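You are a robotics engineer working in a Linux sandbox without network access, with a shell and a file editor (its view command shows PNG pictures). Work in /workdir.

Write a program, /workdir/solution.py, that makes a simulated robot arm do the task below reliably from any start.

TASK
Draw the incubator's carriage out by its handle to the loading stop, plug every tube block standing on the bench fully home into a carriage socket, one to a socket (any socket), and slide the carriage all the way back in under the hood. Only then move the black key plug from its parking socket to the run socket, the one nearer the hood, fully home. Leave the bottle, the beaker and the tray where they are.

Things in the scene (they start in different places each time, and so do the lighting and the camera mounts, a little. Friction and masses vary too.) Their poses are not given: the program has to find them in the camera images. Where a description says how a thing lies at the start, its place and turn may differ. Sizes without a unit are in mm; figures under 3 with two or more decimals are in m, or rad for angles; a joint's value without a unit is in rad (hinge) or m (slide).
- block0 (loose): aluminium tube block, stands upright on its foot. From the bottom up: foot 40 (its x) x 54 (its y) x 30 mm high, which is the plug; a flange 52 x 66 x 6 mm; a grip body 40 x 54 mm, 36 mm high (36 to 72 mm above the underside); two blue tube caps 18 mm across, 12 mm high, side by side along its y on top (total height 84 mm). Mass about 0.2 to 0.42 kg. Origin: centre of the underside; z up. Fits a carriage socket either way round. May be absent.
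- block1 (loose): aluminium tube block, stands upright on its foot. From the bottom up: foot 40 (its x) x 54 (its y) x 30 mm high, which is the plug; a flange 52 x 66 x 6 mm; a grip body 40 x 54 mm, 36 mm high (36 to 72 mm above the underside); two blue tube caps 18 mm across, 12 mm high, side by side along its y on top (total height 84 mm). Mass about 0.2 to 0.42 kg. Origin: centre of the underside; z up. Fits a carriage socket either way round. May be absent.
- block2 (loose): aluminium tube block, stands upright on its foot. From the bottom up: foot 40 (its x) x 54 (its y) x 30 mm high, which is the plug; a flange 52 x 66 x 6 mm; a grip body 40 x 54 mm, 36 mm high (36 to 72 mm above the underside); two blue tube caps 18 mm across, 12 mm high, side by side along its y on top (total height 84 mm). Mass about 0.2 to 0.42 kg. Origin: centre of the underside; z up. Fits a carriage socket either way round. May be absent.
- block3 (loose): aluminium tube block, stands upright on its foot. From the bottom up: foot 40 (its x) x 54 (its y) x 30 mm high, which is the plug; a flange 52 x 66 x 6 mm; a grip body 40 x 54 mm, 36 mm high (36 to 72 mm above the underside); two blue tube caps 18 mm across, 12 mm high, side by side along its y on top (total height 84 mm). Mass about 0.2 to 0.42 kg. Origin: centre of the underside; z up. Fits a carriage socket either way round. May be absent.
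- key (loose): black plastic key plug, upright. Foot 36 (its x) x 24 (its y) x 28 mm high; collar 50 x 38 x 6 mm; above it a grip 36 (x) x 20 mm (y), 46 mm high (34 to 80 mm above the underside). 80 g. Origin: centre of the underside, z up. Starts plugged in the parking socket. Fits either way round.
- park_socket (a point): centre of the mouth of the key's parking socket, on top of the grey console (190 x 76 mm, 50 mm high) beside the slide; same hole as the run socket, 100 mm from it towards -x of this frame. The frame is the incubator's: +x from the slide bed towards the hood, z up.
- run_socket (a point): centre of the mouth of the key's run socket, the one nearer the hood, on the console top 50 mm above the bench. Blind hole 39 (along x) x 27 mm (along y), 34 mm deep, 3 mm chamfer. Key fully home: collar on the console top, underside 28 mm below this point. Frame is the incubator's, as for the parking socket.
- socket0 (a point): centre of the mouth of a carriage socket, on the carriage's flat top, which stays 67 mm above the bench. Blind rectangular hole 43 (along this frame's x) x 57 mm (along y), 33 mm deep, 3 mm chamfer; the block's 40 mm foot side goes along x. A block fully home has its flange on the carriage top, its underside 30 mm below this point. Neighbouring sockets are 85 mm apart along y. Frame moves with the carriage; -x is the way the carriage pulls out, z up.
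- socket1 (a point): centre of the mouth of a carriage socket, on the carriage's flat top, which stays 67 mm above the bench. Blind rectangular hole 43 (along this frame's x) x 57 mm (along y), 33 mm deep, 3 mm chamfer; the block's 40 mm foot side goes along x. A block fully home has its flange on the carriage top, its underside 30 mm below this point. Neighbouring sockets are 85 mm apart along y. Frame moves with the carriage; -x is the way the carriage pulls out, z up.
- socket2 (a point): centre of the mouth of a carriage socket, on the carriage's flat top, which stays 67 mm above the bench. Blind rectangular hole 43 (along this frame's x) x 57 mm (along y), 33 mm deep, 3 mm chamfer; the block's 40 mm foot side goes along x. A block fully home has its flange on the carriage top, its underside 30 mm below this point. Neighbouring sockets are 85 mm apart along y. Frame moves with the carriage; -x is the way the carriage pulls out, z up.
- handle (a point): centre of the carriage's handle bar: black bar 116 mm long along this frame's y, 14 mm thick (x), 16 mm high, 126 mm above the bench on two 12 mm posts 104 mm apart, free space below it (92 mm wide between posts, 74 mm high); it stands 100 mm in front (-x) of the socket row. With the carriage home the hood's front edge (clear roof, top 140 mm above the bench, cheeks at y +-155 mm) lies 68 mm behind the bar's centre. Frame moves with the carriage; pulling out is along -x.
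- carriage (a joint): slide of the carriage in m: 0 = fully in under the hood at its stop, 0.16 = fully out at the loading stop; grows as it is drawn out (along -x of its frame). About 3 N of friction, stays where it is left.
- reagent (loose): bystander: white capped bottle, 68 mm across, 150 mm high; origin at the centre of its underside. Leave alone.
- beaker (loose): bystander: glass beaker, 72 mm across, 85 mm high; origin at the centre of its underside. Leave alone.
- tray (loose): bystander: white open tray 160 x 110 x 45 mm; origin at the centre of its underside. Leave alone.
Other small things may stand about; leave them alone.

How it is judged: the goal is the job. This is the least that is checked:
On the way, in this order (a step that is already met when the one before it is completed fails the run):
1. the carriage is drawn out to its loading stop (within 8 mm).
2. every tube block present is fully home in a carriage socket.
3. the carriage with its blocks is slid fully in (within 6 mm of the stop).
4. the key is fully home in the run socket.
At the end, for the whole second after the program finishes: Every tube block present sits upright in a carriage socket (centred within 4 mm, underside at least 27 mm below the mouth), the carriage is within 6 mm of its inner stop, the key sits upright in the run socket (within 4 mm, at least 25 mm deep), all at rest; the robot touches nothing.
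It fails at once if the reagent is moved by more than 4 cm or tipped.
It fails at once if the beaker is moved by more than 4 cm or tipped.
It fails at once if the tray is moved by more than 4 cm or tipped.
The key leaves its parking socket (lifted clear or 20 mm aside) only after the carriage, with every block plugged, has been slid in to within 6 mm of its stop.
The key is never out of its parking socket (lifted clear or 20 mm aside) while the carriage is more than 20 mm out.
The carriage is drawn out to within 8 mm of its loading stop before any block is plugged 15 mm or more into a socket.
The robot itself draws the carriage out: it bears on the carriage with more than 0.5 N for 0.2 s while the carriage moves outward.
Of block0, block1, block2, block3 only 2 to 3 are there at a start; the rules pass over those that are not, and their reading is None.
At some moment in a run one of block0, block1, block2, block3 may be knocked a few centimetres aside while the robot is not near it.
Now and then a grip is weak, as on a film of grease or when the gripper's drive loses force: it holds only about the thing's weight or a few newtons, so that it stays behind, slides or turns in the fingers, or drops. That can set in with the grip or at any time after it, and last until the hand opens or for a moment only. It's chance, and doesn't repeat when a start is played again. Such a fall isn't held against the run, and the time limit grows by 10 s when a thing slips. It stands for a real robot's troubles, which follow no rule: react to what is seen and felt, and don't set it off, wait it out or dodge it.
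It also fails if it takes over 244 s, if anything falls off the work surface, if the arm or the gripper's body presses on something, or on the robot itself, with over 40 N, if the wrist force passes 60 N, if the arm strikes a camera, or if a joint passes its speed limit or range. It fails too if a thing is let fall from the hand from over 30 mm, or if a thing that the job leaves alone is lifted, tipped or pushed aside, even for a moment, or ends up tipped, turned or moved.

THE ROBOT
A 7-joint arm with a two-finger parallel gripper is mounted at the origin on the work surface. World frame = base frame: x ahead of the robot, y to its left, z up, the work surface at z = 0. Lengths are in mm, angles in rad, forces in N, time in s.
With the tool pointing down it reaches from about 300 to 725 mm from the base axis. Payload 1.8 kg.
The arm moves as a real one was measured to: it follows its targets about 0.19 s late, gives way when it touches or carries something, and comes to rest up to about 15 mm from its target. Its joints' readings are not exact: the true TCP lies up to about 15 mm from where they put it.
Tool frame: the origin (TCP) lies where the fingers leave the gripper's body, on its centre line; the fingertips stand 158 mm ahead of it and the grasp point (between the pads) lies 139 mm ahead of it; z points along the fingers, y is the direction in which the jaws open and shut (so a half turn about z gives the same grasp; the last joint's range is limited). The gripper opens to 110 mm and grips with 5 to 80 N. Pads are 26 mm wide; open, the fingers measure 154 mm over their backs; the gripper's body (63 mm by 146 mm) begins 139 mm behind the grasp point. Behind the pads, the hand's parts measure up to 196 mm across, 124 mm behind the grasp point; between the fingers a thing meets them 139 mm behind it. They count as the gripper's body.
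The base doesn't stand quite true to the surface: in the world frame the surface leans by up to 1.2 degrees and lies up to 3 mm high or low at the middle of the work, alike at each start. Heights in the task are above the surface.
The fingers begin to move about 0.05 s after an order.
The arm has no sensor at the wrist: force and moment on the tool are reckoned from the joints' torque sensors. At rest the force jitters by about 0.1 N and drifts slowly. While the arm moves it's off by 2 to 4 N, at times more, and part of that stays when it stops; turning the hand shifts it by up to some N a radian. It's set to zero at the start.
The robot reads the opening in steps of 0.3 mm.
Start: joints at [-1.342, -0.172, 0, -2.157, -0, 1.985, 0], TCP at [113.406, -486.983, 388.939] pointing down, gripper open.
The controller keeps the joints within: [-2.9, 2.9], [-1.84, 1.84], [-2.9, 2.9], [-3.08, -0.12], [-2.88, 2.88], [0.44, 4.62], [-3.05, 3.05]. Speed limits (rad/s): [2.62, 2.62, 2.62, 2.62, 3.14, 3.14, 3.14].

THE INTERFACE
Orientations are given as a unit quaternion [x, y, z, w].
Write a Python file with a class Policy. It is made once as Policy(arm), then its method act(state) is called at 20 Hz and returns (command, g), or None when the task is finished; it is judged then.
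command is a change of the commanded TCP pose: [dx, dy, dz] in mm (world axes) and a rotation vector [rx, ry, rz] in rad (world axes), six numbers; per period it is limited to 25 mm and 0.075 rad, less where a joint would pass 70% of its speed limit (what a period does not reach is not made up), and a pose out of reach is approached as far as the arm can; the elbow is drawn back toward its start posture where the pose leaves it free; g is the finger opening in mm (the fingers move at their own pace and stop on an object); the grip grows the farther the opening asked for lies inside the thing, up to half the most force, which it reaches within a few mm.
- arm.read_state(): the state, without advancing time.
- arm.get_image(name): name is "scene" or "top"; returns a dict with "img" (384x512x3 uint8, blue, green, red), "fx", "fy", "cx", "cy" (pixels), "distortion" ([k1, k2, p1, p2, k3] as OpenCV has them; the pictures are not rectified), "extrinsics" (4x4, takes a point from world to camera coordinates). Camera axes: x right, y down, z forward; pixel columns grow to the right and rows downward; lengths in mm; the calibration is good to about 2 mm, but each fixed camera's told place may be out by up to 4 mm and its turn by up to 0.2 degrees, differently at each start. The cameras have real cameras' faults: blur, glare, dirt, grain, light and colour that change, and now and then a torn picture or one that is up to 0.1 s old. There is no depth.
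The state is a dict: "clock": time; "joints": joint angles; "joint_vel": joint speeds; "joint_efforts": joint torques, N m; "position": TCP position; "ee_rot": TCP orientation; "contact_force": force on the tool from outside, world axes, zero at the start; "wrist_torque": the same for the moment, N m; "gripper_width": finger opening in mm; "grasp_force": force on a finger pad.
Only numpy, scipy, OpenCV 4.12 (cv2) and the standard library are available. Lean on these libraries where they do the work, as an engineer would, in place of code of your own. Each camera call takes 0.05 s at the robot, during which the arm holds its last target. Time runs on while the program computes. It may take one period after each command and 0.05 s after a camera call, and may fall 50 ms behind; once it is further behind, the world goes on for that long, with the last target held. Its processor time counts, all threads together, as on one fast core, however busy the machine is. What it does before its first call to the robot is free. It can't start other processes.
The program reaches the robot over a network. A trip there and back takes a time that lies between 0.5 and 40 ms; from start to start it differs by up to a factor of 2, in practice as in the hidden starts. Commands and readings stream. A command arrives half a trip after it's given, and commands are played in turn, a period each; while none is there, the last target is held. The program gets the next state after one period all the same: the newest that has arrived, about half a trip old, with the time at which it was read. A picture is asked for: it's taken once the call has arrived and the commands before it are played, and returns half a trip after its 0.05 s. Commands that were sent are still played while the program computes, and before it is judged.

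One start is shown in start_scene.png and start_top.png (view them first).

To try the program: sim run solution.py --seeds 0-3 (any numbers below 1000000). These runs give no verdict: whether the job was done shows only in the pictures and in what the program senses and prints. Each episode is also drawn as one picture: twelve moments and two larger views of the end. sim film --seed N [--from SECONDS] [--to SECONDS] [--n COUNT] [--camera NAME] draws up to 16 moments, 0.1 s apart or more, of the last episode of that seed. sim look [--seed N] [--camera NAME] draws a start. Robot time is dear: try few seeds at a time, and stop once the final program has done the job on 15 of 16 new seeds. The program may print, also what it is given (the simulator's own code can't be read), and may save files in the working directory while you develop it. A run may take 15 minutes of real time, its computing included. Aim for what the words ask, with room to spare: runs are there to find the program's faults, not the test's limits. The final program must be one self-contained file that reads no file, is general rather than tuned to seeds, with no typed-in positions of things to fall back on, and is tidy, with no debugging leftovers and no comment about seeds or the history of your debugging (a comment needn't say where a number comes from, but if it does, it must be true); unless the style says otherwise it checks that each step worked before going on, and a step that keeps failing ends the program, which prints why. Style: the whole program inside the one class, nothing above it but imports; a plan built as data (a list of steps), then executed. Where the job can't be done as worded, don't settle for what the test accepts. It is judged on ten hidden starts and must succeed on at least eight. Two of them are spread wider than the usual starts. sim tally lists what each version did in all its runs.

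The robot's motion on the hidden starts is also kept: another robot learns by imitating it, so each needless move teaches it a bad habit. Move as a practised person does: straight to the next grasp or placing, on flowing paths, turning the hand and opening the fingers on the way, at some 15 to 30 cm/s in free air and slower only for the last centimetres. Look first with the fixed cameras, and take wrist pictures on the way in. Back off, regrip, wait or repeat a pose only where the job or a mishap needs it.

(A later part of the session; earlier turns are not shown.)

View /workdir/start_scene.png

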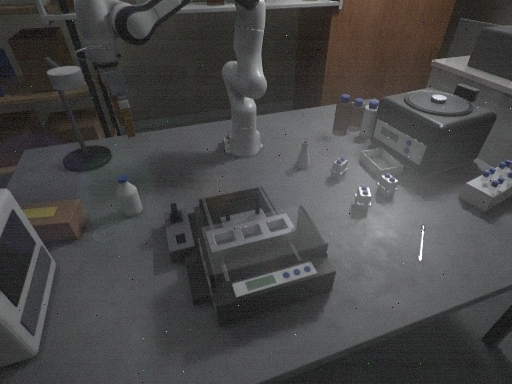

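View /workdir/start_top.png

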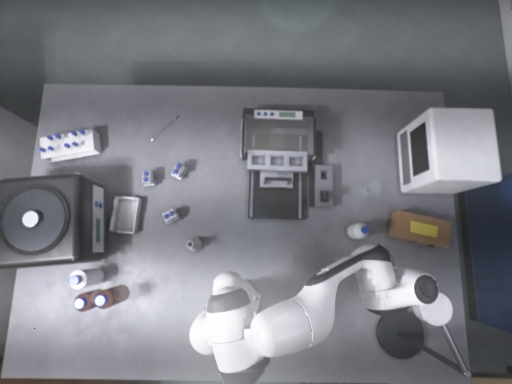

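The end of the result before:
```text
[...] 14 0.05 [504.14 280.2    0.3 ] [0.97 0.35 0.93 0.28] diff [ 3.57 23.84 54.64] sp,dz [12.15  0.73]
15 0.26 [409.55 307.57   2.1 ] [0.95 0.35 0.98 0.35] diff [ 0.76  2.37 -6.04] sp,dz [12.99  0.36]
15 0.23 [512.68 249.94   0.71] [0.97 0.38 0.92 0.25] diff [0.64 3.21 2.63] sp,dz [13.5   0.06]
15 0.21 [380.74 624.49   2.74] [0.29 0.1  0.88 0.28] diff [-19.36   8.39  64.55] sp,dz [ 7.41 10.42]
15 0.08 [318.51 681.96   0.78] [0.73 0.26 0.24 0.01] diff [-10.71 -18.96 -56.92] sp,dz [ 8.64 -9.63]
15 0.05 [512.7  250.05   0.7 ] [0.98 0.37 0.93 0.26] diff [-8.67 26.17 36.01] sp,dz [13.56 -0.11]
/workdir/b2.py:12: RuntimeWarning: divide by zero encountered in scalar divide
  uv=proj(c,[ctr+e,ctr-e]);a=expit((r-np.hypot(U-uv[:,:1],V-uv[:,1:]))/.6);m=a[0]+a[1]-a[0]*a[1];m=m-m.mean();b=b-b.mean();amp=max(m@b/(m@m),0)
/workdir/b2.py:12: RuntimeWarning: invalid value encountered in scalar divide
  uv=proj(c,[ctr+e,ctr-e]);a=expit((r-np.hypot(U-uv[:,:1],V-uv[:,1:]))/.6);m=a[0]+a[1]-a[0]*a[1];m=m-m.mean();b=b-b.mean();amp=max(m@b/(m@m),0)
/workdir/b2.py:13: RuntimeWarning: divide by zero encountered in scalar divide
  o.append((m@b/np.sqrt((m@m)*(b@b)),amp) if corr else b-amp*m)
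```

```bash
cd /workdir; cat > solution.py <<'E'
import cv2
import numpy as np
from scipy.ndimage import gaussian_filter1d
from scipy.optimize import least_squares
from scipy.spatial.transform import Rotation
from scipy.special import expit


class Policy:
    """Loads the incubator's carriage with the tube blocks and moves its key to "run".

    Lengths are in mm.  Poses are in the bench frame (z = 0 on the leaning bench) unless they are
    called local: the incubator's frame, with its origin under the middle socket of the closed
    carriage.  A hand pose is (x, y, z) of the grasp point, the yaw of the tool's x axis and a
    pitch about the jaw axis.  Motions are generators that yield once per control period.
    """

    DT = 0.05
    TRIES = 4

    # The arm: modified Denavit-Hartenberg rows (a, d, alpha in quarter turns), and its fingers.
    LINKS = ((0, 333, 0), (0, 0, -1), (0, 316, 1), (82.5, 0, 1), (-82.5, 384, -1), (0, 0, 1), (88, 0, 1))
    GRASP = 139.0           # from the TCP to the grasp point
    TIP = 19.0              # from the grasp point to the fingertips
    SPEED = 210.0           # mean speed of a stroke in free air
    TURN = 0.9              # mean turning speed
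    CRUISE = 178.0          # height of the empty hand, clear of the hood

    # The bench's lean against the base, as measured with the cameras.
    LEAN = (-0.0133, 0.0114, 0.0)
    BENCH_ORIGIN = (0.0, 0.0, 5.1)

    # The incubator, local.
    STROKE = 160.0
    SOCKETS = (-85.0, 0.0, 85.0)
    DECK = 67.0
    HANDLE = (-100.0, 0.0, 123.0)
    PANEL = (167.0, 0.0, 95.0)
    CONSOLE = (-147.8, -215.0, 50.0)

    # A block and the key.
    BLOCK_PLUG, BLOCK_GRIP, CAP_Z, CAP_Y = 30.0, 64.0, 78.0, 13.0
    KEY_PLUG, KEY_GRIP = 28.0, 64.0

    def __init__(self, arm):
        cv2.setNumThreads(1)
        self.arm = arm
        self.lean = Rotation.from_rotvec(self.LEAN)
        self.camera_fix = {"scene": np.zeros(6), "top": np.zeros(6)}
        self.incubator = None       # x, y, yaw
        self.travel = 0.0           # how far the carriage is out
        self.blocks = []            # x, y, z, yaw of each block still to be plugged
        self.filled = []            # local y of each socket that holds a block
        # Kalman estimate of the arm's error: seven joint offsets and a shift against the cameras.
        self.error = np.zeros(10)
        self.error_cov = np.diag([0.007] * 7 + [2.5] * 3) ** 2
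        self.strokes = []
        self.bias = np.zeros(6)
        self.servo = np.eye(3)
        self.opening = 110.0
        self.job = None

    # ------------------------------------------------------------------ the plan

    def make_plan(self):
        """The steps as (what, action, arguments); the farthest socket is filled first."""
        sockets = self.SOCKETS[-len(self.blocks):]
        return [("draw the carriage out", self.slide_carriage, (self.STROKE,)),
                *[(f"plug block {n + 1}", self.plug_block, (y,)) for n, y in enumerate(sockets)],
                ("slide the carriage in", self.slide_carriage, (0.0,)),
                ("move the key", self.move_key, ())]

    def run(self):
        if (yield from self.execute([("look at the bench", self.survey, ())])):
            if (yield from self.execute(self.make_plan())):
                print("done")

    def execute(self, plan):
        """Carries out the steps in turn.  A step raises RuntimeError when its check fails."""
        for what, action, arguments in plan:
            for _ in range(self.TRIES):
                try:
                    yield from action(*arguments)
                    break
                except RuntimeError as why:
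                    print(f"{self.state['clock']:.1f} s, {what}: {why}")
            else:
                print(f"giving up: could not {what} in {self.TRIES} tries")
                return False
        return True

    def act(self, state):
        self.sense(state)
        if self.job is None:
            self.sent = state["position"].copy(), Rotation.from_quat(state["ee_rot"])
            self.goal = np.r_[self.position, self.yaw, 0.0]
            self.ref, self.expected = self.goal.copy(), self.goal.copy()
            self.trail = [self.position] * 4
            self.job = self.run()
        self.trail = self.trail[1:] + [self.position]
        try:
            next(self.job)
        except StopIteration:
            return None
        return self.command(), self.opening

    # ------------------------------------------------------------------ the steps

    def survey(self):
        yield
        views = self.look("scene", "top", frames=3)
        self.find_incubator(views)
        self.blocks = self.find_blocks(views)[:3]
        if len(self.blocks) < 2:
            raise RuntimeError("fewer than two blocks are in sight")

    def slide_carriage(self, target):
        along = self.axis(0)
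        handle = self.from_local(np.subtract(self.HANDLE, (self.travel, 0, 0)))
        stop = self.from_local(np.subtract(self.HANDLE, (target, 0, 0)))
        way = -along if target else along
        yield from self.approach(handle, self.incubator[2] + np.pi / 2, 58)
        yield from self.descend(handle)
        yield from self.grip(14)
        self.calibrate(self.look("scene")[0])

        self.servo = np.outer(along, along)
        rest, start = self.force, self.position
        self.stroke(self.goal[:3] + way * (way @ (stop - self.goal[:3]) - 6), speed=130)
        yield from self.until(lambda: self.remaining() < 8)
        self.servo = np.zeros((3, 3))
        yield from self.press(way, rest, 10)
        yield from self.relax()
        short, width = way @ (stop - self.position), self.width
        self.travel -= along @ (self.position - start)
        if abs(short) < 16 and abs(width - 14) < 3:
            self.travel = target
            self.update_error(along[None], [along @ (stop - self.position)], 1.0)
        yield from self.release(58)
        self.calibrate(self.look("scene")[0])
        if self.travel != target:
            raise RuntimeError(f"it stopped {short:.0f} mm short with the jaws at {width:.0f} mm")

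    def plug_block(self, socket_y):
        socket = self.from_local((-self.STROKE, socket_y, self.DECK))
        index = min(range(len(self.blocks)), key=lambda i: np.hypot(*(self.blocks[i][:2] - socket[:2])))
        block = self.blocks[index]
        grasp, yaw, width, opening = self.choose_grasp(block)
        yield from self.approach(grasp, yaw, opening)
        seen = self.find_blocks(self.look("scene"), near=block)
        if seen and np.hypot(*(seen[0] - block)[:2]) > 7:
            block = self.blocks[index] = seen[0]
            grasp, yaw, width, opening = self.choose_grasp(block)
            yield from self.approach(grasp, yaw, opening)
        yield from self.descend(grasp)
        yield from self.grip(width)
        self.calibrate(self.look("scene")[0])
        held = self.rotation.inv().apply(block[:3] - self.position) * (1, 0, 1)
        self.blocks.pop(index)

        yaw = self.incubator[2] + np.pi / 2
        mouth = socket - self.orientation(yaw, 0).apply(held)
        height = self.highest(self.position, socket, 60) + 20 + held[2]
        self.stroke(z=height)
        yield from self.until(lambda: self.ref[2] > height - 40)
        self.stroke(mouth[:2], yaw=yaw)
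        yield from self.until(lambda: self.remaining(2) < 25)
        self.stroke(z=mouth[2] + 14)
        yield from self.settle(2.0)
        self.calibrate(self.look("scene")[0])
        yield from self.insert(mouth, self.BLOCK_PLUG)
        yield from self.release(width + 20)
        self.filled.append(socket_y)
        self.calibrate(self.look("scene", "top")[0])

    def move_key(self):
        yaw = self.incubator[2] + np.pi / 2
        grasp = self.from_local(np.add(self.CONSOLE, (-50, 0, self.KEY_GRIP - self.KEY_PLUG)))
        yield from self.approach(grasp, yaw, 62)
        yield from self.descend(grasp)
        yield from self.grip(36)
        self.calibrate(self.look("scene")[0])
        mouth = self.position + 100 * self.axis(0) + (0, 0, self.KEY_PLUG)
        self.stroke(z=mouth[2] + 16, speed=100)
        yield from self.until(lambda: self.position[2] > mouth[2] + 2)
        self.stroke(mouth[:2], speed=140)
        yield from self.settle(2.0)
        self.calibrate(self.look("scene")[0])
        yield from self.insert(mouth, self.KEY_PLUG)
        yield from self.release(62)
        self.stroke(z=self.CRUISE - 20)
        yield from self.settle(8.0)
        self.look("scene", "top")

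    # ------------------------------------------------------------------ skills

    def approach(self, point, yaw, opening):
        """Takes the empty hand up and across until it is nearly over the point."""
        if self.goal[2] < self.CRUISE:
            self.stroke(z=self.CRUISE)
            yield from self.until(lambda: self.ref[2] > self.CRUISE - 28)
        self.opening = opening
        self.stroke(point[:2], yaw=yaw)
        if self.goal[2] > self.CRUISE:
            yield from self.until(lambda: self.remaining(2) < 200)
            self.stroke(z=self.CRUISE, speed=80)
        yield from self.until(lambda: self.remaining(2) < 15 and abs(self.goal[3] - self.ref[3]) < 0.1)

    def descend(self, point):
        rest = self.force
        self.stroke(point, speed=130)
        yield from self.settle(3.0, abort=lambda: self.force[2] - rest[2] > 9)
        if self.position[2] > point[2] + 7:
            yield from self.relax()
            raise RuntimeError("the fingers came down on something")

    def grip(self, width):
        self.servo = np.zeros((3, 3))
        self.opening = width - 10
        yield from self.until(lambda: self.state["grasp_force"] > 15, 1.0)
        yield from self.until(lambda: False, 0.1)
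        self.hold_here()
        if abs(self.width - width) > 4:
            found = self.width
            yield from self.release(width + 30)
            raise RuntimeError(f"the jaws closed to {found:.0f} mm instead of {width} mm")

    def release(self, opening):
        self.opening = opening
        yield from self.until(lambda: self.width > opening - 2, 1.0)
        self.hold_here()

    def press(self, way, rest, force, speed=50.0):
        """Advances along a direction until the hand has stopped against the given force."""
        for _ in range(80):
            load = way @ (rest - self.force)
            if load > force and abs(way @ self.velocity) < 5:
                return
            if load < force + 4:
                self.goal[:3] += way * speed * self.DT
            yield

    def insert(self, mouth, depth):
        """Lowers the held plug into a socket; mouth is the hand's place with the plug at the rim."""
        rest, down = self.force, np.array([0, 0, -1.0])
        self.stroke(np.r_[mouth[:2], mouth[2] + 4], speed=40)
        yield from self.settle(1.5, 0.6)
        self.servo = np.zeros((3, 3))
        yield from self.press(down, rest, 12)
        short = self.position[2] - mouth[2] + depth
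        yield from self.relax()
        if short > 7:
            raise RuntimeError(f"the plug stopped {short:.0f} mm short of home")

    def relax(self):
        """Takes the load off what the hand is pressing on."""
        self.strokes = []
        self.goal[:3] = self.expected[:3] = self.position
        self.bias[:3] = 0
        self.servo = np.zeros((3, 3))
        yield from self.until(lambda: False, 0.2)

    def hold_here(self):
        """Resumes the servo from where the hand is, without changing the command."""
        shift = self.position - self.goal[:3]
        self.shift_reference(shift)
        self.bias[:3] -= shift
        self.servo = np.eye(3)

    def choose_grasp(self, block):
        facing = np.arctan2(block[1], block[0]) / 2 + np.pi / 2
        yaw = block[3] + np.pi / 2
        yaw = facing + (yaw - facing + np.pi / 2) % np.pi - np.pi / 2
        return block[:3] + (0, 0, self.BLOCK_GRIP), yaw, 40, 70

    def obstacles(self):
        """Boxes that stand on the bench, as (x, y, yaw, half length, half width, top)."""
        local = [(82, 0, 114, 162, 140), (-self.travel, 0, 45, 136, self.DECK),
                 (self.HANDLE[0] - self.travel, 0, 7, 58, 134)]
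        local += [(-self.travel, y, 22, 29, 121) for y in self.filled]
        boxes = [(*self.from_local((x, y, 0))[:2], self.incubator[2], *size) for x, y, *size in local]
        return boxes + [(x, y, yaw, 22, 29, z + 84) for x, y, z, yaw in self.blocks]

    def gap(self, points, box):
        """Least horizontal distance of the points from a box."""
        inside = (points[:, :2] - box[:2]) @ self.spin(box[2])[:2, :2]
        return np.linalg.norm(np.maximum(abs(inside) - box[3:5], 0), axis=1).min()

    def highest(self, start, end, radius):
        path = np.linspace(start, end, 40)
        return max(box[5] for box in self.obstacles() if self.gap(path, box) < radius)

    # ------------------------------------------------------------------ motion

    def sense(self, state):
        """The hand's pose in the bench frame, corrected for the arm's estimated error."""
        self.state = state
        read = Rotation.from_quat(state["ee_rot"])
        point = state["position"] + read.apply((0, 0, self.GRASP))
        frame, columns = np.eye(4), []
        for (a, d, quarter), q in zip(self.LINKS, state["joints"]):
            ca, sa, c, s = 1 - abs(quarter), quarter, np.cos(q), np.sin(q)
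            frame = frame @ [[c, -s, 0, a], [s * ca, c * ca, -sa, -d * sa], [s * sa, c * sa, ca, d * ca], [0, 0, 0, 1]]
            columns.append(frame[:3, 2:])
        axes, origins = np.transpose(columns, (2, 0, 1))
        self.jacobian = np.r_[np.c_[np.cross(axes, point - origins).T, np.eye(3)], np.c_[axes.T, np.zeros((3, 3))]]
        self.offset = self.jacobian @ self.error
        self.position = self.lean.inv().apply(point + self.offset[:3] - self.BENCH_ORIGIN)
        self.rotation = self.lean.inv() * Rotation.from_rotvec(self.offset[3:]) * read
        x_axis = self.rotation.apply((1, 0, 0))
        self.yaw = np.arctan2(x_axis[1], x_axis[0])
        self.force = np.array(state["contact_force"])
        self.width = state["gripper_width"]

    @property
    def velocity(self):
        return (self.trail[-1] - self.trail[-3]) / (2 * self.DT)

    @staticmethod
    def orientation(yaw, pitch):
        return Rotation.from_euler("ZYX", (yaw, pitch, np.pi))

    def stroke(self, point=(), z=None, yaw=None, speed=SPEED):
        """Starts a smooth stroke to a new goal.  Strokes add up, so overlapping ones round a corner."""
        goal = self.goal.copy()
        goal[:len(point)] = point
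        goal[2] = goal[2] if z is None else z
        goal[3] = goal[3] if yaw is None else yaw
        step = goal - self.goal
        length = np.linalg.norm(step[:3])
        time = max(length / speed, np.sqrt(length / 300), np.linalg.norm(step[3:]) / self.TURN, self.DT)
        self.strokes.append([step, 0.0, self.DT / time])
        self.goal = goal

    def shift_reference(self, shift):
        for pose in (self.goal, self.ref, self.expected):
            pose[:3] += shift

    def remaining(self, axes=3):
        return np.linalg.norm((self.goal - self.ref)[:axes])

    def until(self, condition, timeout=8.0):
        for _ in range(round(timeout / self.DT)):
            yield
            if condition():
                return

    def settle(self, tolerance, timeout=0.9, abort=lambda: False):
        """Lets the strokes run out and the hand arrive."""
        yield from self.until(lambda: not self.strokes or abort())
        yield from self.until(lambda: abort() or np.linalg.norm(self.goal[:3] - self.position) < tolerance
                              and np.linalg.norm(self.velocity) < 6 * tolerance, timeout)

    def command(self):
        """Advances the strokes and servoes out the arm's sag and friction."""
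        for stroke in self.strokes:
            stroke[1] += stroke[2]
        self.strokes = [stroke for stroke in self.strokes if stroke[1] < 1]
        self.expected += 0.25 * (self.ref - self.expected)
        self.ref = self.goal - sum(step * (1 - u * u * (3 - 2 * u)) for step, u, _ in self.strokes)

        calm = 1 / (1 + (np.linalg.norm((self.ref - self.expected)[:2]) / 12) ** 2)
        miss = self.servo @ (self.expected[:3] - self.position)
        twist = (self.orientation(*self.expected[3:]) * self.rotation.inv()).as_rotvec()
        self.bias += self.DT * np.r_[3.0 * calm * miss, 2.0 * calm * twist] - self.DT * (1 - calm) * self.bias
        limit = np.array([16, 16, 22, 0.04, 0.04, 0.04])
        self.bias = np.clip(self.bias, -limit, limit)

        rotation = (Rotation.from_rotvec(-self.offset[3:]) * self.lean
                    * Rotation.from_rotvec(self.bias[3:]) * self.orientation(*self.ref[3:]))
        point = self.lean.apply(self.ref[:3] + self.bias[:3] + 0.5 * miss) + self.BENCH_ORIGIN - self.offset[:3]
        move = point - rotation.apply((0, 0, self.GRASP)) - self.sent[0]
        turn = (rotation * self.sent[1].inv()).as_rotvec()
        move *= 20 / max(np.linalg.norm(move), 20)
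        turn *= 0.072 / max(np.linalg.norm(turn), 0.072)
        self.sent = self.sent[0] + move, Rotation.from_rotvec(turn) * self.sent[1]
        return np.r_[move, turn]

    # ------------------------------------------------------------------ geometry and cameras

    @staticmethod
    def spin(yaw):
        c, s = np.cos(yaw), np.sin(yaw)
        return np.array([[c, -s, 0], [s, c, 0], [0, 0, 1]])

    def axis(self, index):
        return self.spin(self.incubator[2])[:, index]

    def from_local(self, points, pose=None):
        x, y, yaw = self.incubator if pose is None else pose
        return np.asarray(points, float) @ self.spin(yaw).T + (x, y, 0)

    def look(self, *names, frames=1):
        views = []
        for name in names:
            shots = [self.arm.get_image(name) for _ in range(frames)]
            image = np.median([s["img"] for s in shots], axis=0) if frames > 1 else shots[0]["img"]
            view = dict(shots[0], name=name, img=image.astype(np.float32))
            view["red"] = view["img"][..., 2].copy()
            views.append(self.aim(view, self.camera_fix[name]))
        return views

    def aim(self, view, fix):
        """Sets a view's bench-to-camera transform, with a small shift and turn (mrad) of the camera."""
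        told, turn = view["extrinsics"], cv2.Rodrigues(fix[3:] / 1000)[0]
        view["R"] = turn @ told[:3, :3] @ self.lean.as_matrix()
        view["t"] = turn @ (told[:3, :3] @ self.BENCH_ORIGIN + told[:3, 3]) + fix[:3]
        return view

    @staticmethod
    def project(view, points):
        """Pixels of bench points of any array shape (cv2.projectPoints is too slow for whole grids)."""
        p = np.asarray(points) @ view["R"].T + view["t"]
        x, y = p[..., 0] / p[..., 2], p[..., 1] / p[..., 2]
        k1, k2, p1, p2, k3 = view["distortion"]
        r = x * x + y * y
        radial = 1 + r * (k1 + r * (k2 + r * k3))
        return np.stack([view["fx"] * (x * radial + 2 * p1 * x * y + p2 * (r + 2 * x * x)) + view["cx"],
                         view["fy"] * (y * radial + 2 * p2 * x * y + p1 * (r + 2 * y * y)) + view["cy"]], -1)

    @staticmethod
    def sample(image, pixels):
        return cv2.remap(image, pixels.astype(np.float32), None, cv2.INTER_CUBIC, borderMode=cv2.BORDER_REPLICATE)

    @staticmethod
    def grid(xs, ys, z):
        x, y = np.meshgrid(xs, ys, indexing="ij")
        return np.stack([x, y, np.full_like(x, z)], -1)

    @staticmethod
    def scale(view, point):
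        """Pixels per mm at a point."""
        return view["fx"] / (view["R"][2] @ point + view["t"][2])

    def find_edges(self, view, ends, signs, reach):
        """Searches across each 3-D segment for its edge; sign 0 takes an edge of either contrast.

        Returns the pixel found, the normal, and the edge's strength (0 where none was found).
        """
        a, b = self.project(view, ends[:, 0]), self.project(view, ends[:, 1])
        normal = (b - a)[:, ::-1] * (1, -1)
        normal /= np.linalg.norm(normal, axis=1, keepdims=True)
        steps = np.arange(-reach - 1, reach + 1.01, 0.25)
        pixels = np.linspace(a, b, 7, axis=1)[:, :, None] + steps[:, None] * normal[:, None, None]
        profile = self.sample(view["red"], pixels.reshape(len(a), -1, 2)).reshape(len(a), 7, -1).mean(1)
        slope = 4 * gaussian_filter1d(profile, 1.5, order=1)
        slope = np.where(signs[:, None] == 0, abs(slope), slope * signs[:, None])
        peak = slope[:, 4:-4].argmax(1) + 4
        before, best, after = (slope[np.arange(len(a)), peak + k] for k in (-1, 0, 1))
        shift = steps[peak] + np.clip((before - after) / (8 * (before - 2 * best + after) - 1e-9), -0.25, 0.25)
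        found = (best > before) & (best >= after) & (best > 2)
        return (a + b) / 2 + shift[:, None] * normal, normal, best * found

    def edge_misses(self, view, ends, edges):
        pixel, normal, strength = edges
        return ((self.project(view, ends.mean(1)) - pixel) * normal).sum(1) * np.minimum(strength / 10, 1)

    # ------------------------------------------------------------------ seeing the incubator

    def incubator_edges(self, camera):
        """Local edge segments that a camera sees well: ends, contrast, and whether on the carriage."""
        top = camera == "top"
        px, _, pz = self.PANEL
        cx, cy, cz = self.CONSOLE
        # Rectangles: centre, half sizes, height, sides (x: the -x side, X: the +x side), +1 if bright.
        fixed = [(px, 0, 20.7, 110.5, pz, "xXyY", 1), (px - 0.4, -40.5, 13, 37.5, pz, "XyY", -1),
                 (-253.2, 0, 50, 126.3, 0 if top else 24.7, "x", -1), (-253.2, 0, 50, 126.3, 24.7, "Y", -1),
                 (-245, 110, 50, 6.2, 31.3, "yY", 1), (-245, -110, 50, 6.2, 31.3, "yY", 1),
                 (cx, cy, 95, 38, cz, "XY", 1), (cx, cy, 95, 38, cz, "y", 0)]
        moving = [(0, 0, 45.5, 136, self.DECK, "Xy", 1), (-94, 0, 24.6, 75.2, 43.5, "xyY", 1)]
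        moving += [(0, y, 22.5, 29.5, self.DECK - 1.5, "xyY", -1) for y in self.SOCKETS]
        if top:
            moving += [(-100, 0, 6, 45, 134, "X", -1), (-100, 0, 7, 45, 118, "x", -1)]
        corners = {"x": ((-1, 1), (-1, -1)), "y": ((-1, -1), (1, -1)), "X": ((1, -1), (1, 1)), "Y": ((1, 1), (-1, 1))}
        pieces = []
        for n, (x, y, half_x, half_y, z, sides, sign) in enumerate(fixed + moving):
            for side in sides:
                a, b = (np.array([x + i * half_x, y + j * half_y, z]) for i, j in corners[side])
                length = np.linalg.norm(b - a)
                cuts = a + np.outer(np.linspace(5, length - 5, max(round(length / 35), 1) + 1), (b - a) / length)
                pieces += [(ends, sign, n >= len(fixed)) for ends in zip(cuts, cuts[1:])]
        return [np.array(column) for column in zip(*pieces)]

    def find_panel(self, views):
        """A first pose of the incubator, from its white control panel on the dark housing."""
        plane = self.grid(np.arange(450, 1150, 5.0), np.arange(-550, 400, 5.0), self.PANEL[2])
        maps = [self.sample(view["red"], self.project(view, plane)) for view in views]
        patch = self.grid(np.arange(-20, 21) * 5.0, np.arange(-32, 33) * 5.0, 0)
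        best = (-np.inf,)
        for yaw in np.radians(np.arange(-36, 37, 3)):
            x, y, _ = np.moveaxis(patch @ self.spin(yaw), -1, 0)
            template = np.float32((abs(x) < 21) & (abs(y) < 110))
            template[(abs(x) < 13) & (abs(y + 40) < 38)] = 0.6
            template[(abs(x) < 8) & (abs(y - 60) < 38)] = 0.6
            mask = np.float32((abs(x) < 30) & (abs(y) < 145))
            score = sum(np.nan_to_num(cv2.matchTemplate(m, template, cv2.TM_CCOEFF_NORMED, mask=mask),
                                      posinf=0, neginf=0).clip(-1, 1) for m in maps)
            _, peak, _, (j, i) = cv2.minMaxLoc(score)
            if peak > best[0]:
                best = (peak, *(plane[i + 20, j + 32] - self.spin(yaw) @ self.PANEL)[:2], yaw)
        return np.array(best[1:])

    def find_travel(self, views):
        travels = np.arange(-8, self.STROKE + 9, 2.0)
        score = 0
        for view in views:
            ends, signs, moving = self.incubator_edges(view["name"])
            slid = ends[moving] - travels[:, None, None, None] * (1, 0, 0)
            strength = self.find_edges(view, self.from_local(slid.reshape(-1, 2, 3)),
                                       np.tile(signs[moving], len(travels)), 0.75)[2]
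            score = score + np.sqrt(strength).reshape(len(travels), -1).sum(1)
        return travels[gaussian_filter1d(score, 1.5).argmax()]

    def find_incubator(self, views):
        """Fits the incubator's pose, the carriage's travel and both cameras' mounting errors."""
        models = [self.incubator_edges(view["name"]) for view in views]
        spread = np.tile([2.0, 2.0, 2.0, 1.5, 1.5, 1.5], 2)

        def posed(p):
            for view, (ends, signs, moving), fix in zip(views, models, p[4:].reshape(2, 6)):
                slid = ends - moving[:, None, None] * (p[3], 0, 0)
                yield self.aim(view, fix), self.from_local(slid, p[:3]), signs, moving

        def misses(p):
            return np.concatenate([self.edge_misses(view, ends, found) / 0.3
                                   for (view, ends, _, _), found in zip(posed(p), edges)])

        p = np.r_[self.find_panel(views), np.zeros(13)]
        for stage, reach in enumerate((4, 3, 2, 2, 1.5)):
            if stage == 3:
                self.incubator = p[:3]
                p[3] = self.find_travel(views)
            edges = []
            for view, ends, signs, moving in posed(p):
                pixel, normal, strength = self.find_edges(view, ends, signs, reach)
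                edges.append((pixel, normal, strength * (~moving | (stage >= 3))))
            for _ in range(2):
                weight = 1 / np.sqrt(1 + (misses(p) / (reach if stage > 1 else 4 * reach)) ** 2)
                p = least_squares(lambda p: np.r_[misses(p) * weight, p[4:] / spread], p, method="lm").x
        strength = np.concatenate([found[2] for found in edges])
        self.agreement = agreement = np.mean((abs(misses(p)) < 2) & (strength > 0))
        if agreement < 0.5:
            raise RuntimeError("the incubator is not in sight")
        self.incubator, self.travel = p[:3], float(np.clip(p[3], 0, self.STROKE))
        self.camera_fix = dict(zip((view["name"] for view in views), p[4:].reshape(2, 6)))

    # ------------------------------------------------------------------ seeing the blocks

    @staticmethod
    def blueness(view):
        if "blue" not in view:
            b, g, r = cv2.split(view["img"])
            blue = (b - (g + r) / 2) / (b + 38)
            usual = cv2.medianBlur(np.clip(blue * 200 + 128, 0, 255).astype(np.uint8), 21)
            view["blue"] = blue - (usual.astype(np.float32) - 128) / 200
        return view["blue"]

    def find_blocks(self, views, near=None):
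        """Upright blocks on the bench, found by their pairs of blue caps; the clearest first."""
        if near is None:
            plane = self.grid(np.arange(100, 800, 3.0), np.arange(-600, 750, 3.0), self.CAP_Z)
        else:
            plane = self.grid(*(np.arange(-99, 100, 3.0) + c for c in near[:2]), near[2] + self.CAP_Z)
        blue = sum(self.sample(self.blueness(view), self.project(view, plane)) for view in views) / len(views)
        blue = cv2.GaussianBlur(blue, (0, 0), 1.2)
        yaws = np.arange(8) * np.pi / 8

        def moved(dx, dy):
            return cv2.warpAffine(blue, np.float32([[1, 0, dy / 3], [0, 1, dx / 3]]), blue.shape[::-1])

        pairs = np.array([np.minimum(moved(*cap), moved(*-cap))
                          for cap in self.CAP_Y * np.c_[-np.sin(yaws), np.cos(yaws)]])
        score = pairs.max(0) - 0.5 * pairs.min(0)
        score[np.hypot(plane[..., 0], plane[..., 1]) > 790] = 0
        found = []
        for _ in range(10 if near is None else 3):
            at = np.unravel_index(score.argmax(), score.shape)
            if score[at] < 0.025:
                break
            score[np.linalg.norm(plane - plane[at], axis=-1) < 30] = 0
            block, quality = self.fit_caps(views, np.r_[plane[at] - (0, 0, self.CAP_Z), yaws[pairs[:, *at].argmax()]])
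            if quality > 0.7:
                found.append((quality, block))
        found.sort(key=lambda f: -f[0] if near is None else np.hypot(*(f[1] - near)[:2]))
        blocks = []
        for _, block in found:
            if all(np.hypot(*(block - other)[:2]) > 45 for other in blocks):
                blocks.append(block)
        return blocks

    def fit_caps(self, views, block):
        """Refines a block's x, y and yaw; also gives the share of the blue there that it explains."""
        def caps(p):
            return np.r_[p[:2], block[2] + self.CAP_Z] + np.outer((1, -1), p[3] * self.spin(p[2])[:, 1])

        def misses(p):
            out = []
            for view, pixels, blue, radius in windows:
                distance = np.linalg.norm(pixels - self.project(view, caps(p))[:, None], axis=-1)
                cover = 1 - expit((distance - radius) / 0.6).prod(0)
                cover -= cover.mean()
                out.append(blue - cover * max(cover @ blue, 0) / (cover @ cover + 1e-9))
            return np.r_[np.concatenate(out), 0.01 * (p[3] - self.CAP_Y)]

        p = np.r_[block[[0, 1, 3]], self.CAP_Y]
        for _ in range(2):
            windows = []
            for view in views:
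                centres, radius = self.project(view, caps(p)), 9 * self.scale(view, caps(p)[0])
                pixels = np.mgrid[-12:13, -12:13].reshape(2, -1).T + centres.mean(0).round().astype(int)
                pixels = pixels[np.linalg.norm(pixels - centres[:, None], axis=-1).min(0) < radius + 3.5]
                blue = self.sample(self.blueness(view), pixels[None])[0]
                windows.append((view, pixels, blue - blue.mean(), radius))
            fit = least_squares(misses, p, method="lm", x_scale=(1, 1, 0.08, 1), xtol=1e-4, ftol=1e-3, max_nfev=40)
            p = fit.x
            if np.hypot(*(p - block)[:2]) > 25 or abs(p[3] - self.CAP_Y) > 2.5:
                return block, 0.0
        return np.r_[p[:2], block[2], p[2]], 1 - 2 * fit.cost / (sum(w[2] @ w[2] for w in windows) + 1e-9)

    # ------------------------------------------------------------------ seeing the fingers

    def finger_corners(self):
        """Corners of the two orange wedges, from their tips to 68 mm back, in the bench frame."""
        corners = [[(side * half, jaw * (self.width / 2 + thick), self.TIP - back) for side in (-1, 1)
                    for half, thick, back in ((13, 0.3, 0), (13, 2.2, 0), (12, 0.3, 68), (12, 34.5, 68))]
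                   for jaw in (-1, 1)]
        return np.array(corners) @ self.rotation.as_matrix().T + self.position

    def finger_outline(self, view, corners):
        """Short 3-D segments along the fingers' silhouette."""
        pixels = self.project(view, corners).astype(np.float32)
        segments = []
        for finger, flat, other in zip(corners, pixels, pixels[::-1]):
            hull, cover = cv2.convexHull(flat, returnPoints=False).ravel(), cv2.convexHull(other)
            for i, j in zip(hull, np.roll(hull, -1)):
                length = np.linalg.norm(flat[j] - flat[i])
                if length < 3 or (i % 4 >= 2 and j % 4 >= 2):
                    continue
                cuts = np.linspace(1, length - 1, int(length / 3) + 1) / length
                for a, b in zip(cuts, cuts[1:]):
                    middle = flat[i] + (flat[j] - flat[i]) * (a + b) / 2
                    if cv2.pointPolygonTest(cover, middle.tolist(), True) < -1.5:
                        segments.append(finger[i] + np.outer((a, b), finger[j] - finger[i]))
        return np.array(segments)

    def calibrate(self, view):
        """Finds the resting fingers in the scene picture and refines the arm's error by them."""
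        self.sense(self.arm.read_state())
        corners = self.finger_corners()
        ray = self.position + view["R"].T @ view["t"]
        across = np.cross(ray, (0, 0, 1))
        across = np.array([across, np.cross(ray, across)])
        across /= np.linalg.norm(across, axis=1, keepdims=True)
        ends = self.finger_outline(view, corners)

        # Roughly by colour, which the camera blurs: orange inside the outline and not around it.
        inner = np.concatenate([np.linspace(f[[0, 1, 4, 5]].mean(0), f[[2, 3, 6, 7]].mean(0), 12) for f in corners])
        hulls = [cv2.convexHull(np.float32(f)) for f in self.project(view, corners)]
        a, b = self.project(view, ends[:, 0]), self.project(view, ends[:, 1])
        out = (b - a)[:, ::-1] * (1, -1) / np.linalg.norm(b - a, axis=1, keepdims=True)
        shifts = np.mgrid[-24:24.1:1.5, -24:24.1:1.5].reshape(2, -1).T
        moves = self.project(view, self.position + shifts @ across) - self.project(view, self.position)
        orange = view["img"][..., 2] - view["img"][..., 0]
        step = [self.sample(orange, (a + b) / 2 + side * out + moves[:, None]) for side in (-1.5, 1.5)]
        score = np.tanh((step[0] - step[1]) / 20).mean(1)
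        shift = coarse = shifts[score.argmax()]

        # Finely by the edges.
        for reach in (1.5, 1.0):
            edges = self.find_edges(view, ends + shift @ across, np.zeros(len(ends)), reach)
            fit = least_squares(lambda s: self.edge_misses(view, ends + s @ across, edges) / 0.3,
                                shift + 1e-3, loss="soft_l1", xtol=1e-2, max_nfev=8)
            shift = fit.x
        self.last = dict(score=score.max(), coarse=coarse, shift=shift, good=np.mean((abs(fit.fun) < 1.5) & (edges[2] > 0)), ends=ends + shift @ across)
        if score.max() > 0.25:
            self.update_error(across, shift, 1.0)

    def update_error(self, directions, shifts, noise):
        """Kalman update: the hand truly lies these shifts along these directions from its estimate."""
        self.error_cov[7:, 7:] += 0.5 ** 2 * np.eye(3)
        h = directions @ self.jacobian[:3]
        gain = self.error_cov @ h.T @ np.linalg.inv(h @ self.error_cov @ h.T + noise ** 2 * np.eye(len(h)))
        self.error = self.error + gain @ shifts
        self.error_cov -= gain @ h @ self.error_cov
        before = self.position
        self.sense(self.state)
        self.shift_reference(self.position - before)
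        self.trail = [point + self.position - before for point in self.trail]
E
cat > t2.py <<'E'
import pickle,glob,time,numpy as np
from solution import Policy
np.set_printoptions(suppress=True,linewidth=200,precision=2)
class Arm:
    def __init__(s,d):s.d=d;s.i=0
    def get_image(s,n):s.i+=1;return s.d[n][s.i%4]
for k,f in enumerate(sorted(glob.glob('data/g*'))):
    p=Policy(Arm(pickle.load(open(f,'rb'))));t=time.time();v=p.look('scene','top',frames=3);p.find_incubator(v);t1=time.time()
    fc=p.fit_caps;Q=[]
    def w(*a):
        r=fc(*a);Q.append(r[1]);return r
    p.fit_caps=w
    b=p.find_blocks(v);t2=time.time()
    print(k,p.incubator,'%.1f ag %.2f'%(p.travel,p.agreement),*p.camera_fix.values(),'%.2f %.2f'%(t1-t,t2-t1));print('   ',*b,np.array(Q))
    for x in b:
        t=time.time();r=p.find_blocks(p.look('scene'),near=x);print('        ',(r[0]-x) if r else None,'%.3f'%(time.time()-t),end='')
    print()
E
OMP_NUM_THREADS=1 python3 t2.py
```

```text
0 [728.32  -1.31   0.14] 30.3 ag 0.90 [-1.49  1.44 -1.58 -0.76 -0.81 -0.79] [-2.15  1.47 -0.1  -1.11 -1.84  0.48] 2.97 0.52
    [395.25 232.13   0.     1.03] [492.83 373.68   0.     2.12] [626.93 279.36   0.     2.14] [0.95 0.92 0.92 0.   0.   0.   0.   0.   0.   0.  ]
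         [ 1.41 -0.57  0.   -0.  ] 0.074         [ 0.4  -0.42  0.   -0.03] 0.077         [-0.16  0.15  0.    0.01] 0.069
1 [ 700.78 -207.9    -0.15] 31.5 ag 0.92 [-1.11 -3.56 -0.56  2.87 -0.42 -0.44] [-0.4  -1.62  2.62  0.88 -0.46  0.14] 2.85 0.30
    [382.36 317.48   0.     2.55] [575.51 194.34   0.     2.25] [559.8  297.24   0.     0.65] [0.92 0.93 0.93 0.   0.   0.   0.   0.   0.   0.  ]
         [-0.94  0.21  0.    0.04] 0.034         [-1.98  1.16  0.    0.  ] 0.050         [-1.14  0.2   0.    0.01] 0.040
2 [703.84 -79.01  -0.12] 15.1 ag 0.95 [-0.61 -1.    2.43 -0.15 -0.61 -1.61] [ 0.08 -2.48  0.82  1.84  0.22  1.21] 2.29 0.46
    [618.03 155.72   0.    -0.14] [433.38 404.01   0.     2.1 ] [0.96 0.9  0.   0.   0.   0.   0.   0.   0.   0.  ]
         [-0.43  0.61  0.    0.01] 0.055         [-1.44  2.01  0.   -0.07] 0.071
3 [719.38 -48.47   0.03] 42.6 ag 0.95 [ 0.03 -1.36  0.35 -1.41 -0.83 -1.33] [ 0.48 -0.81  1.24  0.    0.57  1.48] 2.71 0.54
    [441.74 177.92   0.     1.59] [600.61 264.54   0.     0.6 ] [0.96 0.96 0.   0.   0.   0.   0.   0.   0.   0.  ]
         [0.8  0.32 0.   0.04] 0.066         [-0.15  0.29  0.    0.  ] 0.067
4 [ 723.39 -137.21   -0.13] 51.4 ag 0.98 [ 0.51 -2.04 -0.66  1.17 -1.22 -1.46] [ 0.77  0.34  3.53 -1.07  0.4   2.18] 2.05 0.33
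    [566.75 205.67   0.     0.76] [603.   369.38   0.     2.88] [0.97 0.91 0.   0.   0.   0.   0.   0.   0.   0.  ]
         [-1.08  0.79  0.    0.01] 0.052         [-2.43  1.83  0.    0.04] 0.035
5 [716.18  37.85  -0.06] 0.8 ag 0.96 [ 0.   -0.65 -1.7   0.31 -1.74  0.14] [-0.35  0.81 -0.27 -0.45 -0.26  1.29] 2.06 0.30
    [594.21 319.88   0.     0.12] [459.07 401.54   0.     2.89] [0.8  0.82 0.   0.   0.   0.   0.   0.   0.   0.  ]
         [ 0.03  0.58  0.   -0.04] 0.037         [-0.37  0.66  0.   -0.03] 0.051
6 [628.37 -57.2   -0.04] 39.1 ag 0.94 [ 0.51 -0.95 -0.63 -0.99  0.24 -0.48] [ 0.5   0.54  2.27 -0.24  0.49  0.32] 2.74 0.37
    [376.3  263.1    0.     2.25] [460.71 391.05   0.     2.43] [0.97 0.97 0.   0.   0.   0.   0.   0.   0.5  0.  ]
         None 0.022         None 0.023
7 [705.76 -40.12  -0.08] 46.9 ag 0.95 [ 0.08 -1.8  -0.52  0.98  0.24 -0.02] [ 0.43  0.01  2.7  -0.33  0.36 -0.16] 2.68 0.44
    [596.86 183.86   0.     0.51] [591.51 368.71   0.     1.69] [0.98 0.96 0.   0.   0.   0.   0.   0.   0.   0.  ]
         [ 0.14 -0.15  0.   -0.  ] 0.072         [-1.32  1.38  0.   -0.02] 0.048
8 [664.29 -14.44   0.08] 4.9 ag 0.89 [ 0.41  0.82  0.32 -2.1  -0.59 -0.93] [ 0.25  0.66  1.49 -0.7   0.37  1.22] 2.34 0.47
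    [449.36 153.09   0.     2.3 ] [527.25 248.42   0.     1.53] [449.55 400.62   0.     0.95] [0.96 0.93 0.9  0.   0.   0.   0.   0.   0.   0.  ]
         [ 0.08 -0.07  0.    0.04] 0.080         [ 1.46 -1.48  0.   -0.02] 0.061         [-1.56  0.96  0.   -0.01] 0.048
9 [ 724.52 -106.29    0.08] 0.0 ag 0.85 [-0.71 -2.34  0.59 -0.72 -0.55 -0.77] [-0.07 -2.15 -0.39  1.9   0.03  0.58] 2.13 0.24
    [570.67 445.78   0.     2.77] [478.61 165.35   0.     0.26] [551.08 265.82   0.     0.29] [0.92 0.91 0.   0.95 0.   0.   0.   0.   0.   0.  ]
         [-0.03  0.09  0.   -0.01] 0.037         [-0.29  1.24  0.   -0.01] 0.049         [-0.59  1.19  0.   -0.  ] 0.061
10 [ 750.43 -130.07   -0.11] 24.6 ag 0.97 [ 0.94 -1.11  0.46 -0.93 -0.21 -1.54] [ 1.26 -0.09  2.99 -0.49  0.87  1.63] 2.85 0.44
    [598.25  91.75   0.     0.06] [470.55 288.51   0.     0.65] [622.   287.92   0.     2.39] [0.93 0.97 0.96 0.   0.   0.   0.   0.   0.   0.  ]
         [-0.38  0.34  0.    0.01] 0.052         [ 0.    0.74  0.   -0.  ] 0.056         [-1.15  0.92  0.    0.02] 0.061
11 [ 667.17 -202.3    -0.14] 55.5 ag 0.88 [-0.69  0.72 -0.1   0.5  -0.67 -0.08] [-0.84  0.46  1.17 -0.64 -0.79  0.3 ] 2.56 0.26
    [498.15 349.6    0.     2.44] [380.12 331.2    0.     0.3 ] [0.   0.93 0.91 0.   0.   0.   0.   0.   0.   0.  ]
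         [-0.08  0.24  0.    0.  ] 0.036         [0.06 0.21 0.   0.01] 0.059
12 [688.18 -73.43  -0.07] 53.0 ag 0.96 [-0.88 -0.98  1.3  -1.31 -1.24 -0.54] [-0.25 -1.83  0.2   1.5  -0.07  0.9 ] 1.99 0.28
    [354.81 303.61   0.     1.87] [428.86 207.46   0.     1.92] [589.83 325.85   0.     1.16] [0.91 0.92 0.93 0.   0.   0.   0.   0.   0.   0.  ]
         [ 2.21 -0.51  0.    0.02] 0.038         [0.65 0.46 0.   0.03] 0.040         [-0.01  0.29  0.    0.02] 0.033
13 [ 658.02 -113.97   -0.1 ] 51.7 ag 0.95 [-0.28  2.47  1.81 -2.05 -1.25  0.5 ] [-0.27  0.16  0.47  0.1  -0.24  0.54] 2.05 0.25
    [347.39 390.84   0.     0.15] [520.08  83.1    0.     1.75] [605.95 205.71   0.     0.55] [0.91 0.96 0.95 0.   0.   0.   0.   0.   0.   0.  ]
         [ 1.44 -0.71  0.    0.02] 0.044         [-0.6   0.72  0.    0.01] 0.024         [-0.4   1.05  0.   -0.02] 0.033
14 [735.49 -80.43   0.11] 26.6 ag 0.91 [-0.6  -0.61 -0.91 -0.72 -0.24 -0.45] [-0.71  0.06 -0.08 -0.02 -0.5   0.14] 2.58 0.51
    [504.07 280.69   0.     0.24] [612.75 221.67   0.     1.29] [ 0.89  0.93  0.    0.    0.    0.    0.    0.    0.   -0.  ]
         [-0.17  0.82  0.   -0.02] 0.085         [-1.03  1.46  0.   -0.  ] 0.098
15 [ 704.55 -145.91   -0.14] 26.1 ag 0.93 [-0.84  1.29  0.63  0.04 -0.23  0.01] [-0.85  0.03  0.42 -0.33 -0.69 -0.2 ] 2.57 0.45
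    [408.42 307.4    0.     2.11] [511.67 249.62   0.     0.71] [0.9  0.92 0.   0.   0.   0.   0.   0.   0.   0.  ]
         [-0.21  1.63  0.   -0.08] 0.061         [-0.42  1.55  0.    0.01] 0.073
```

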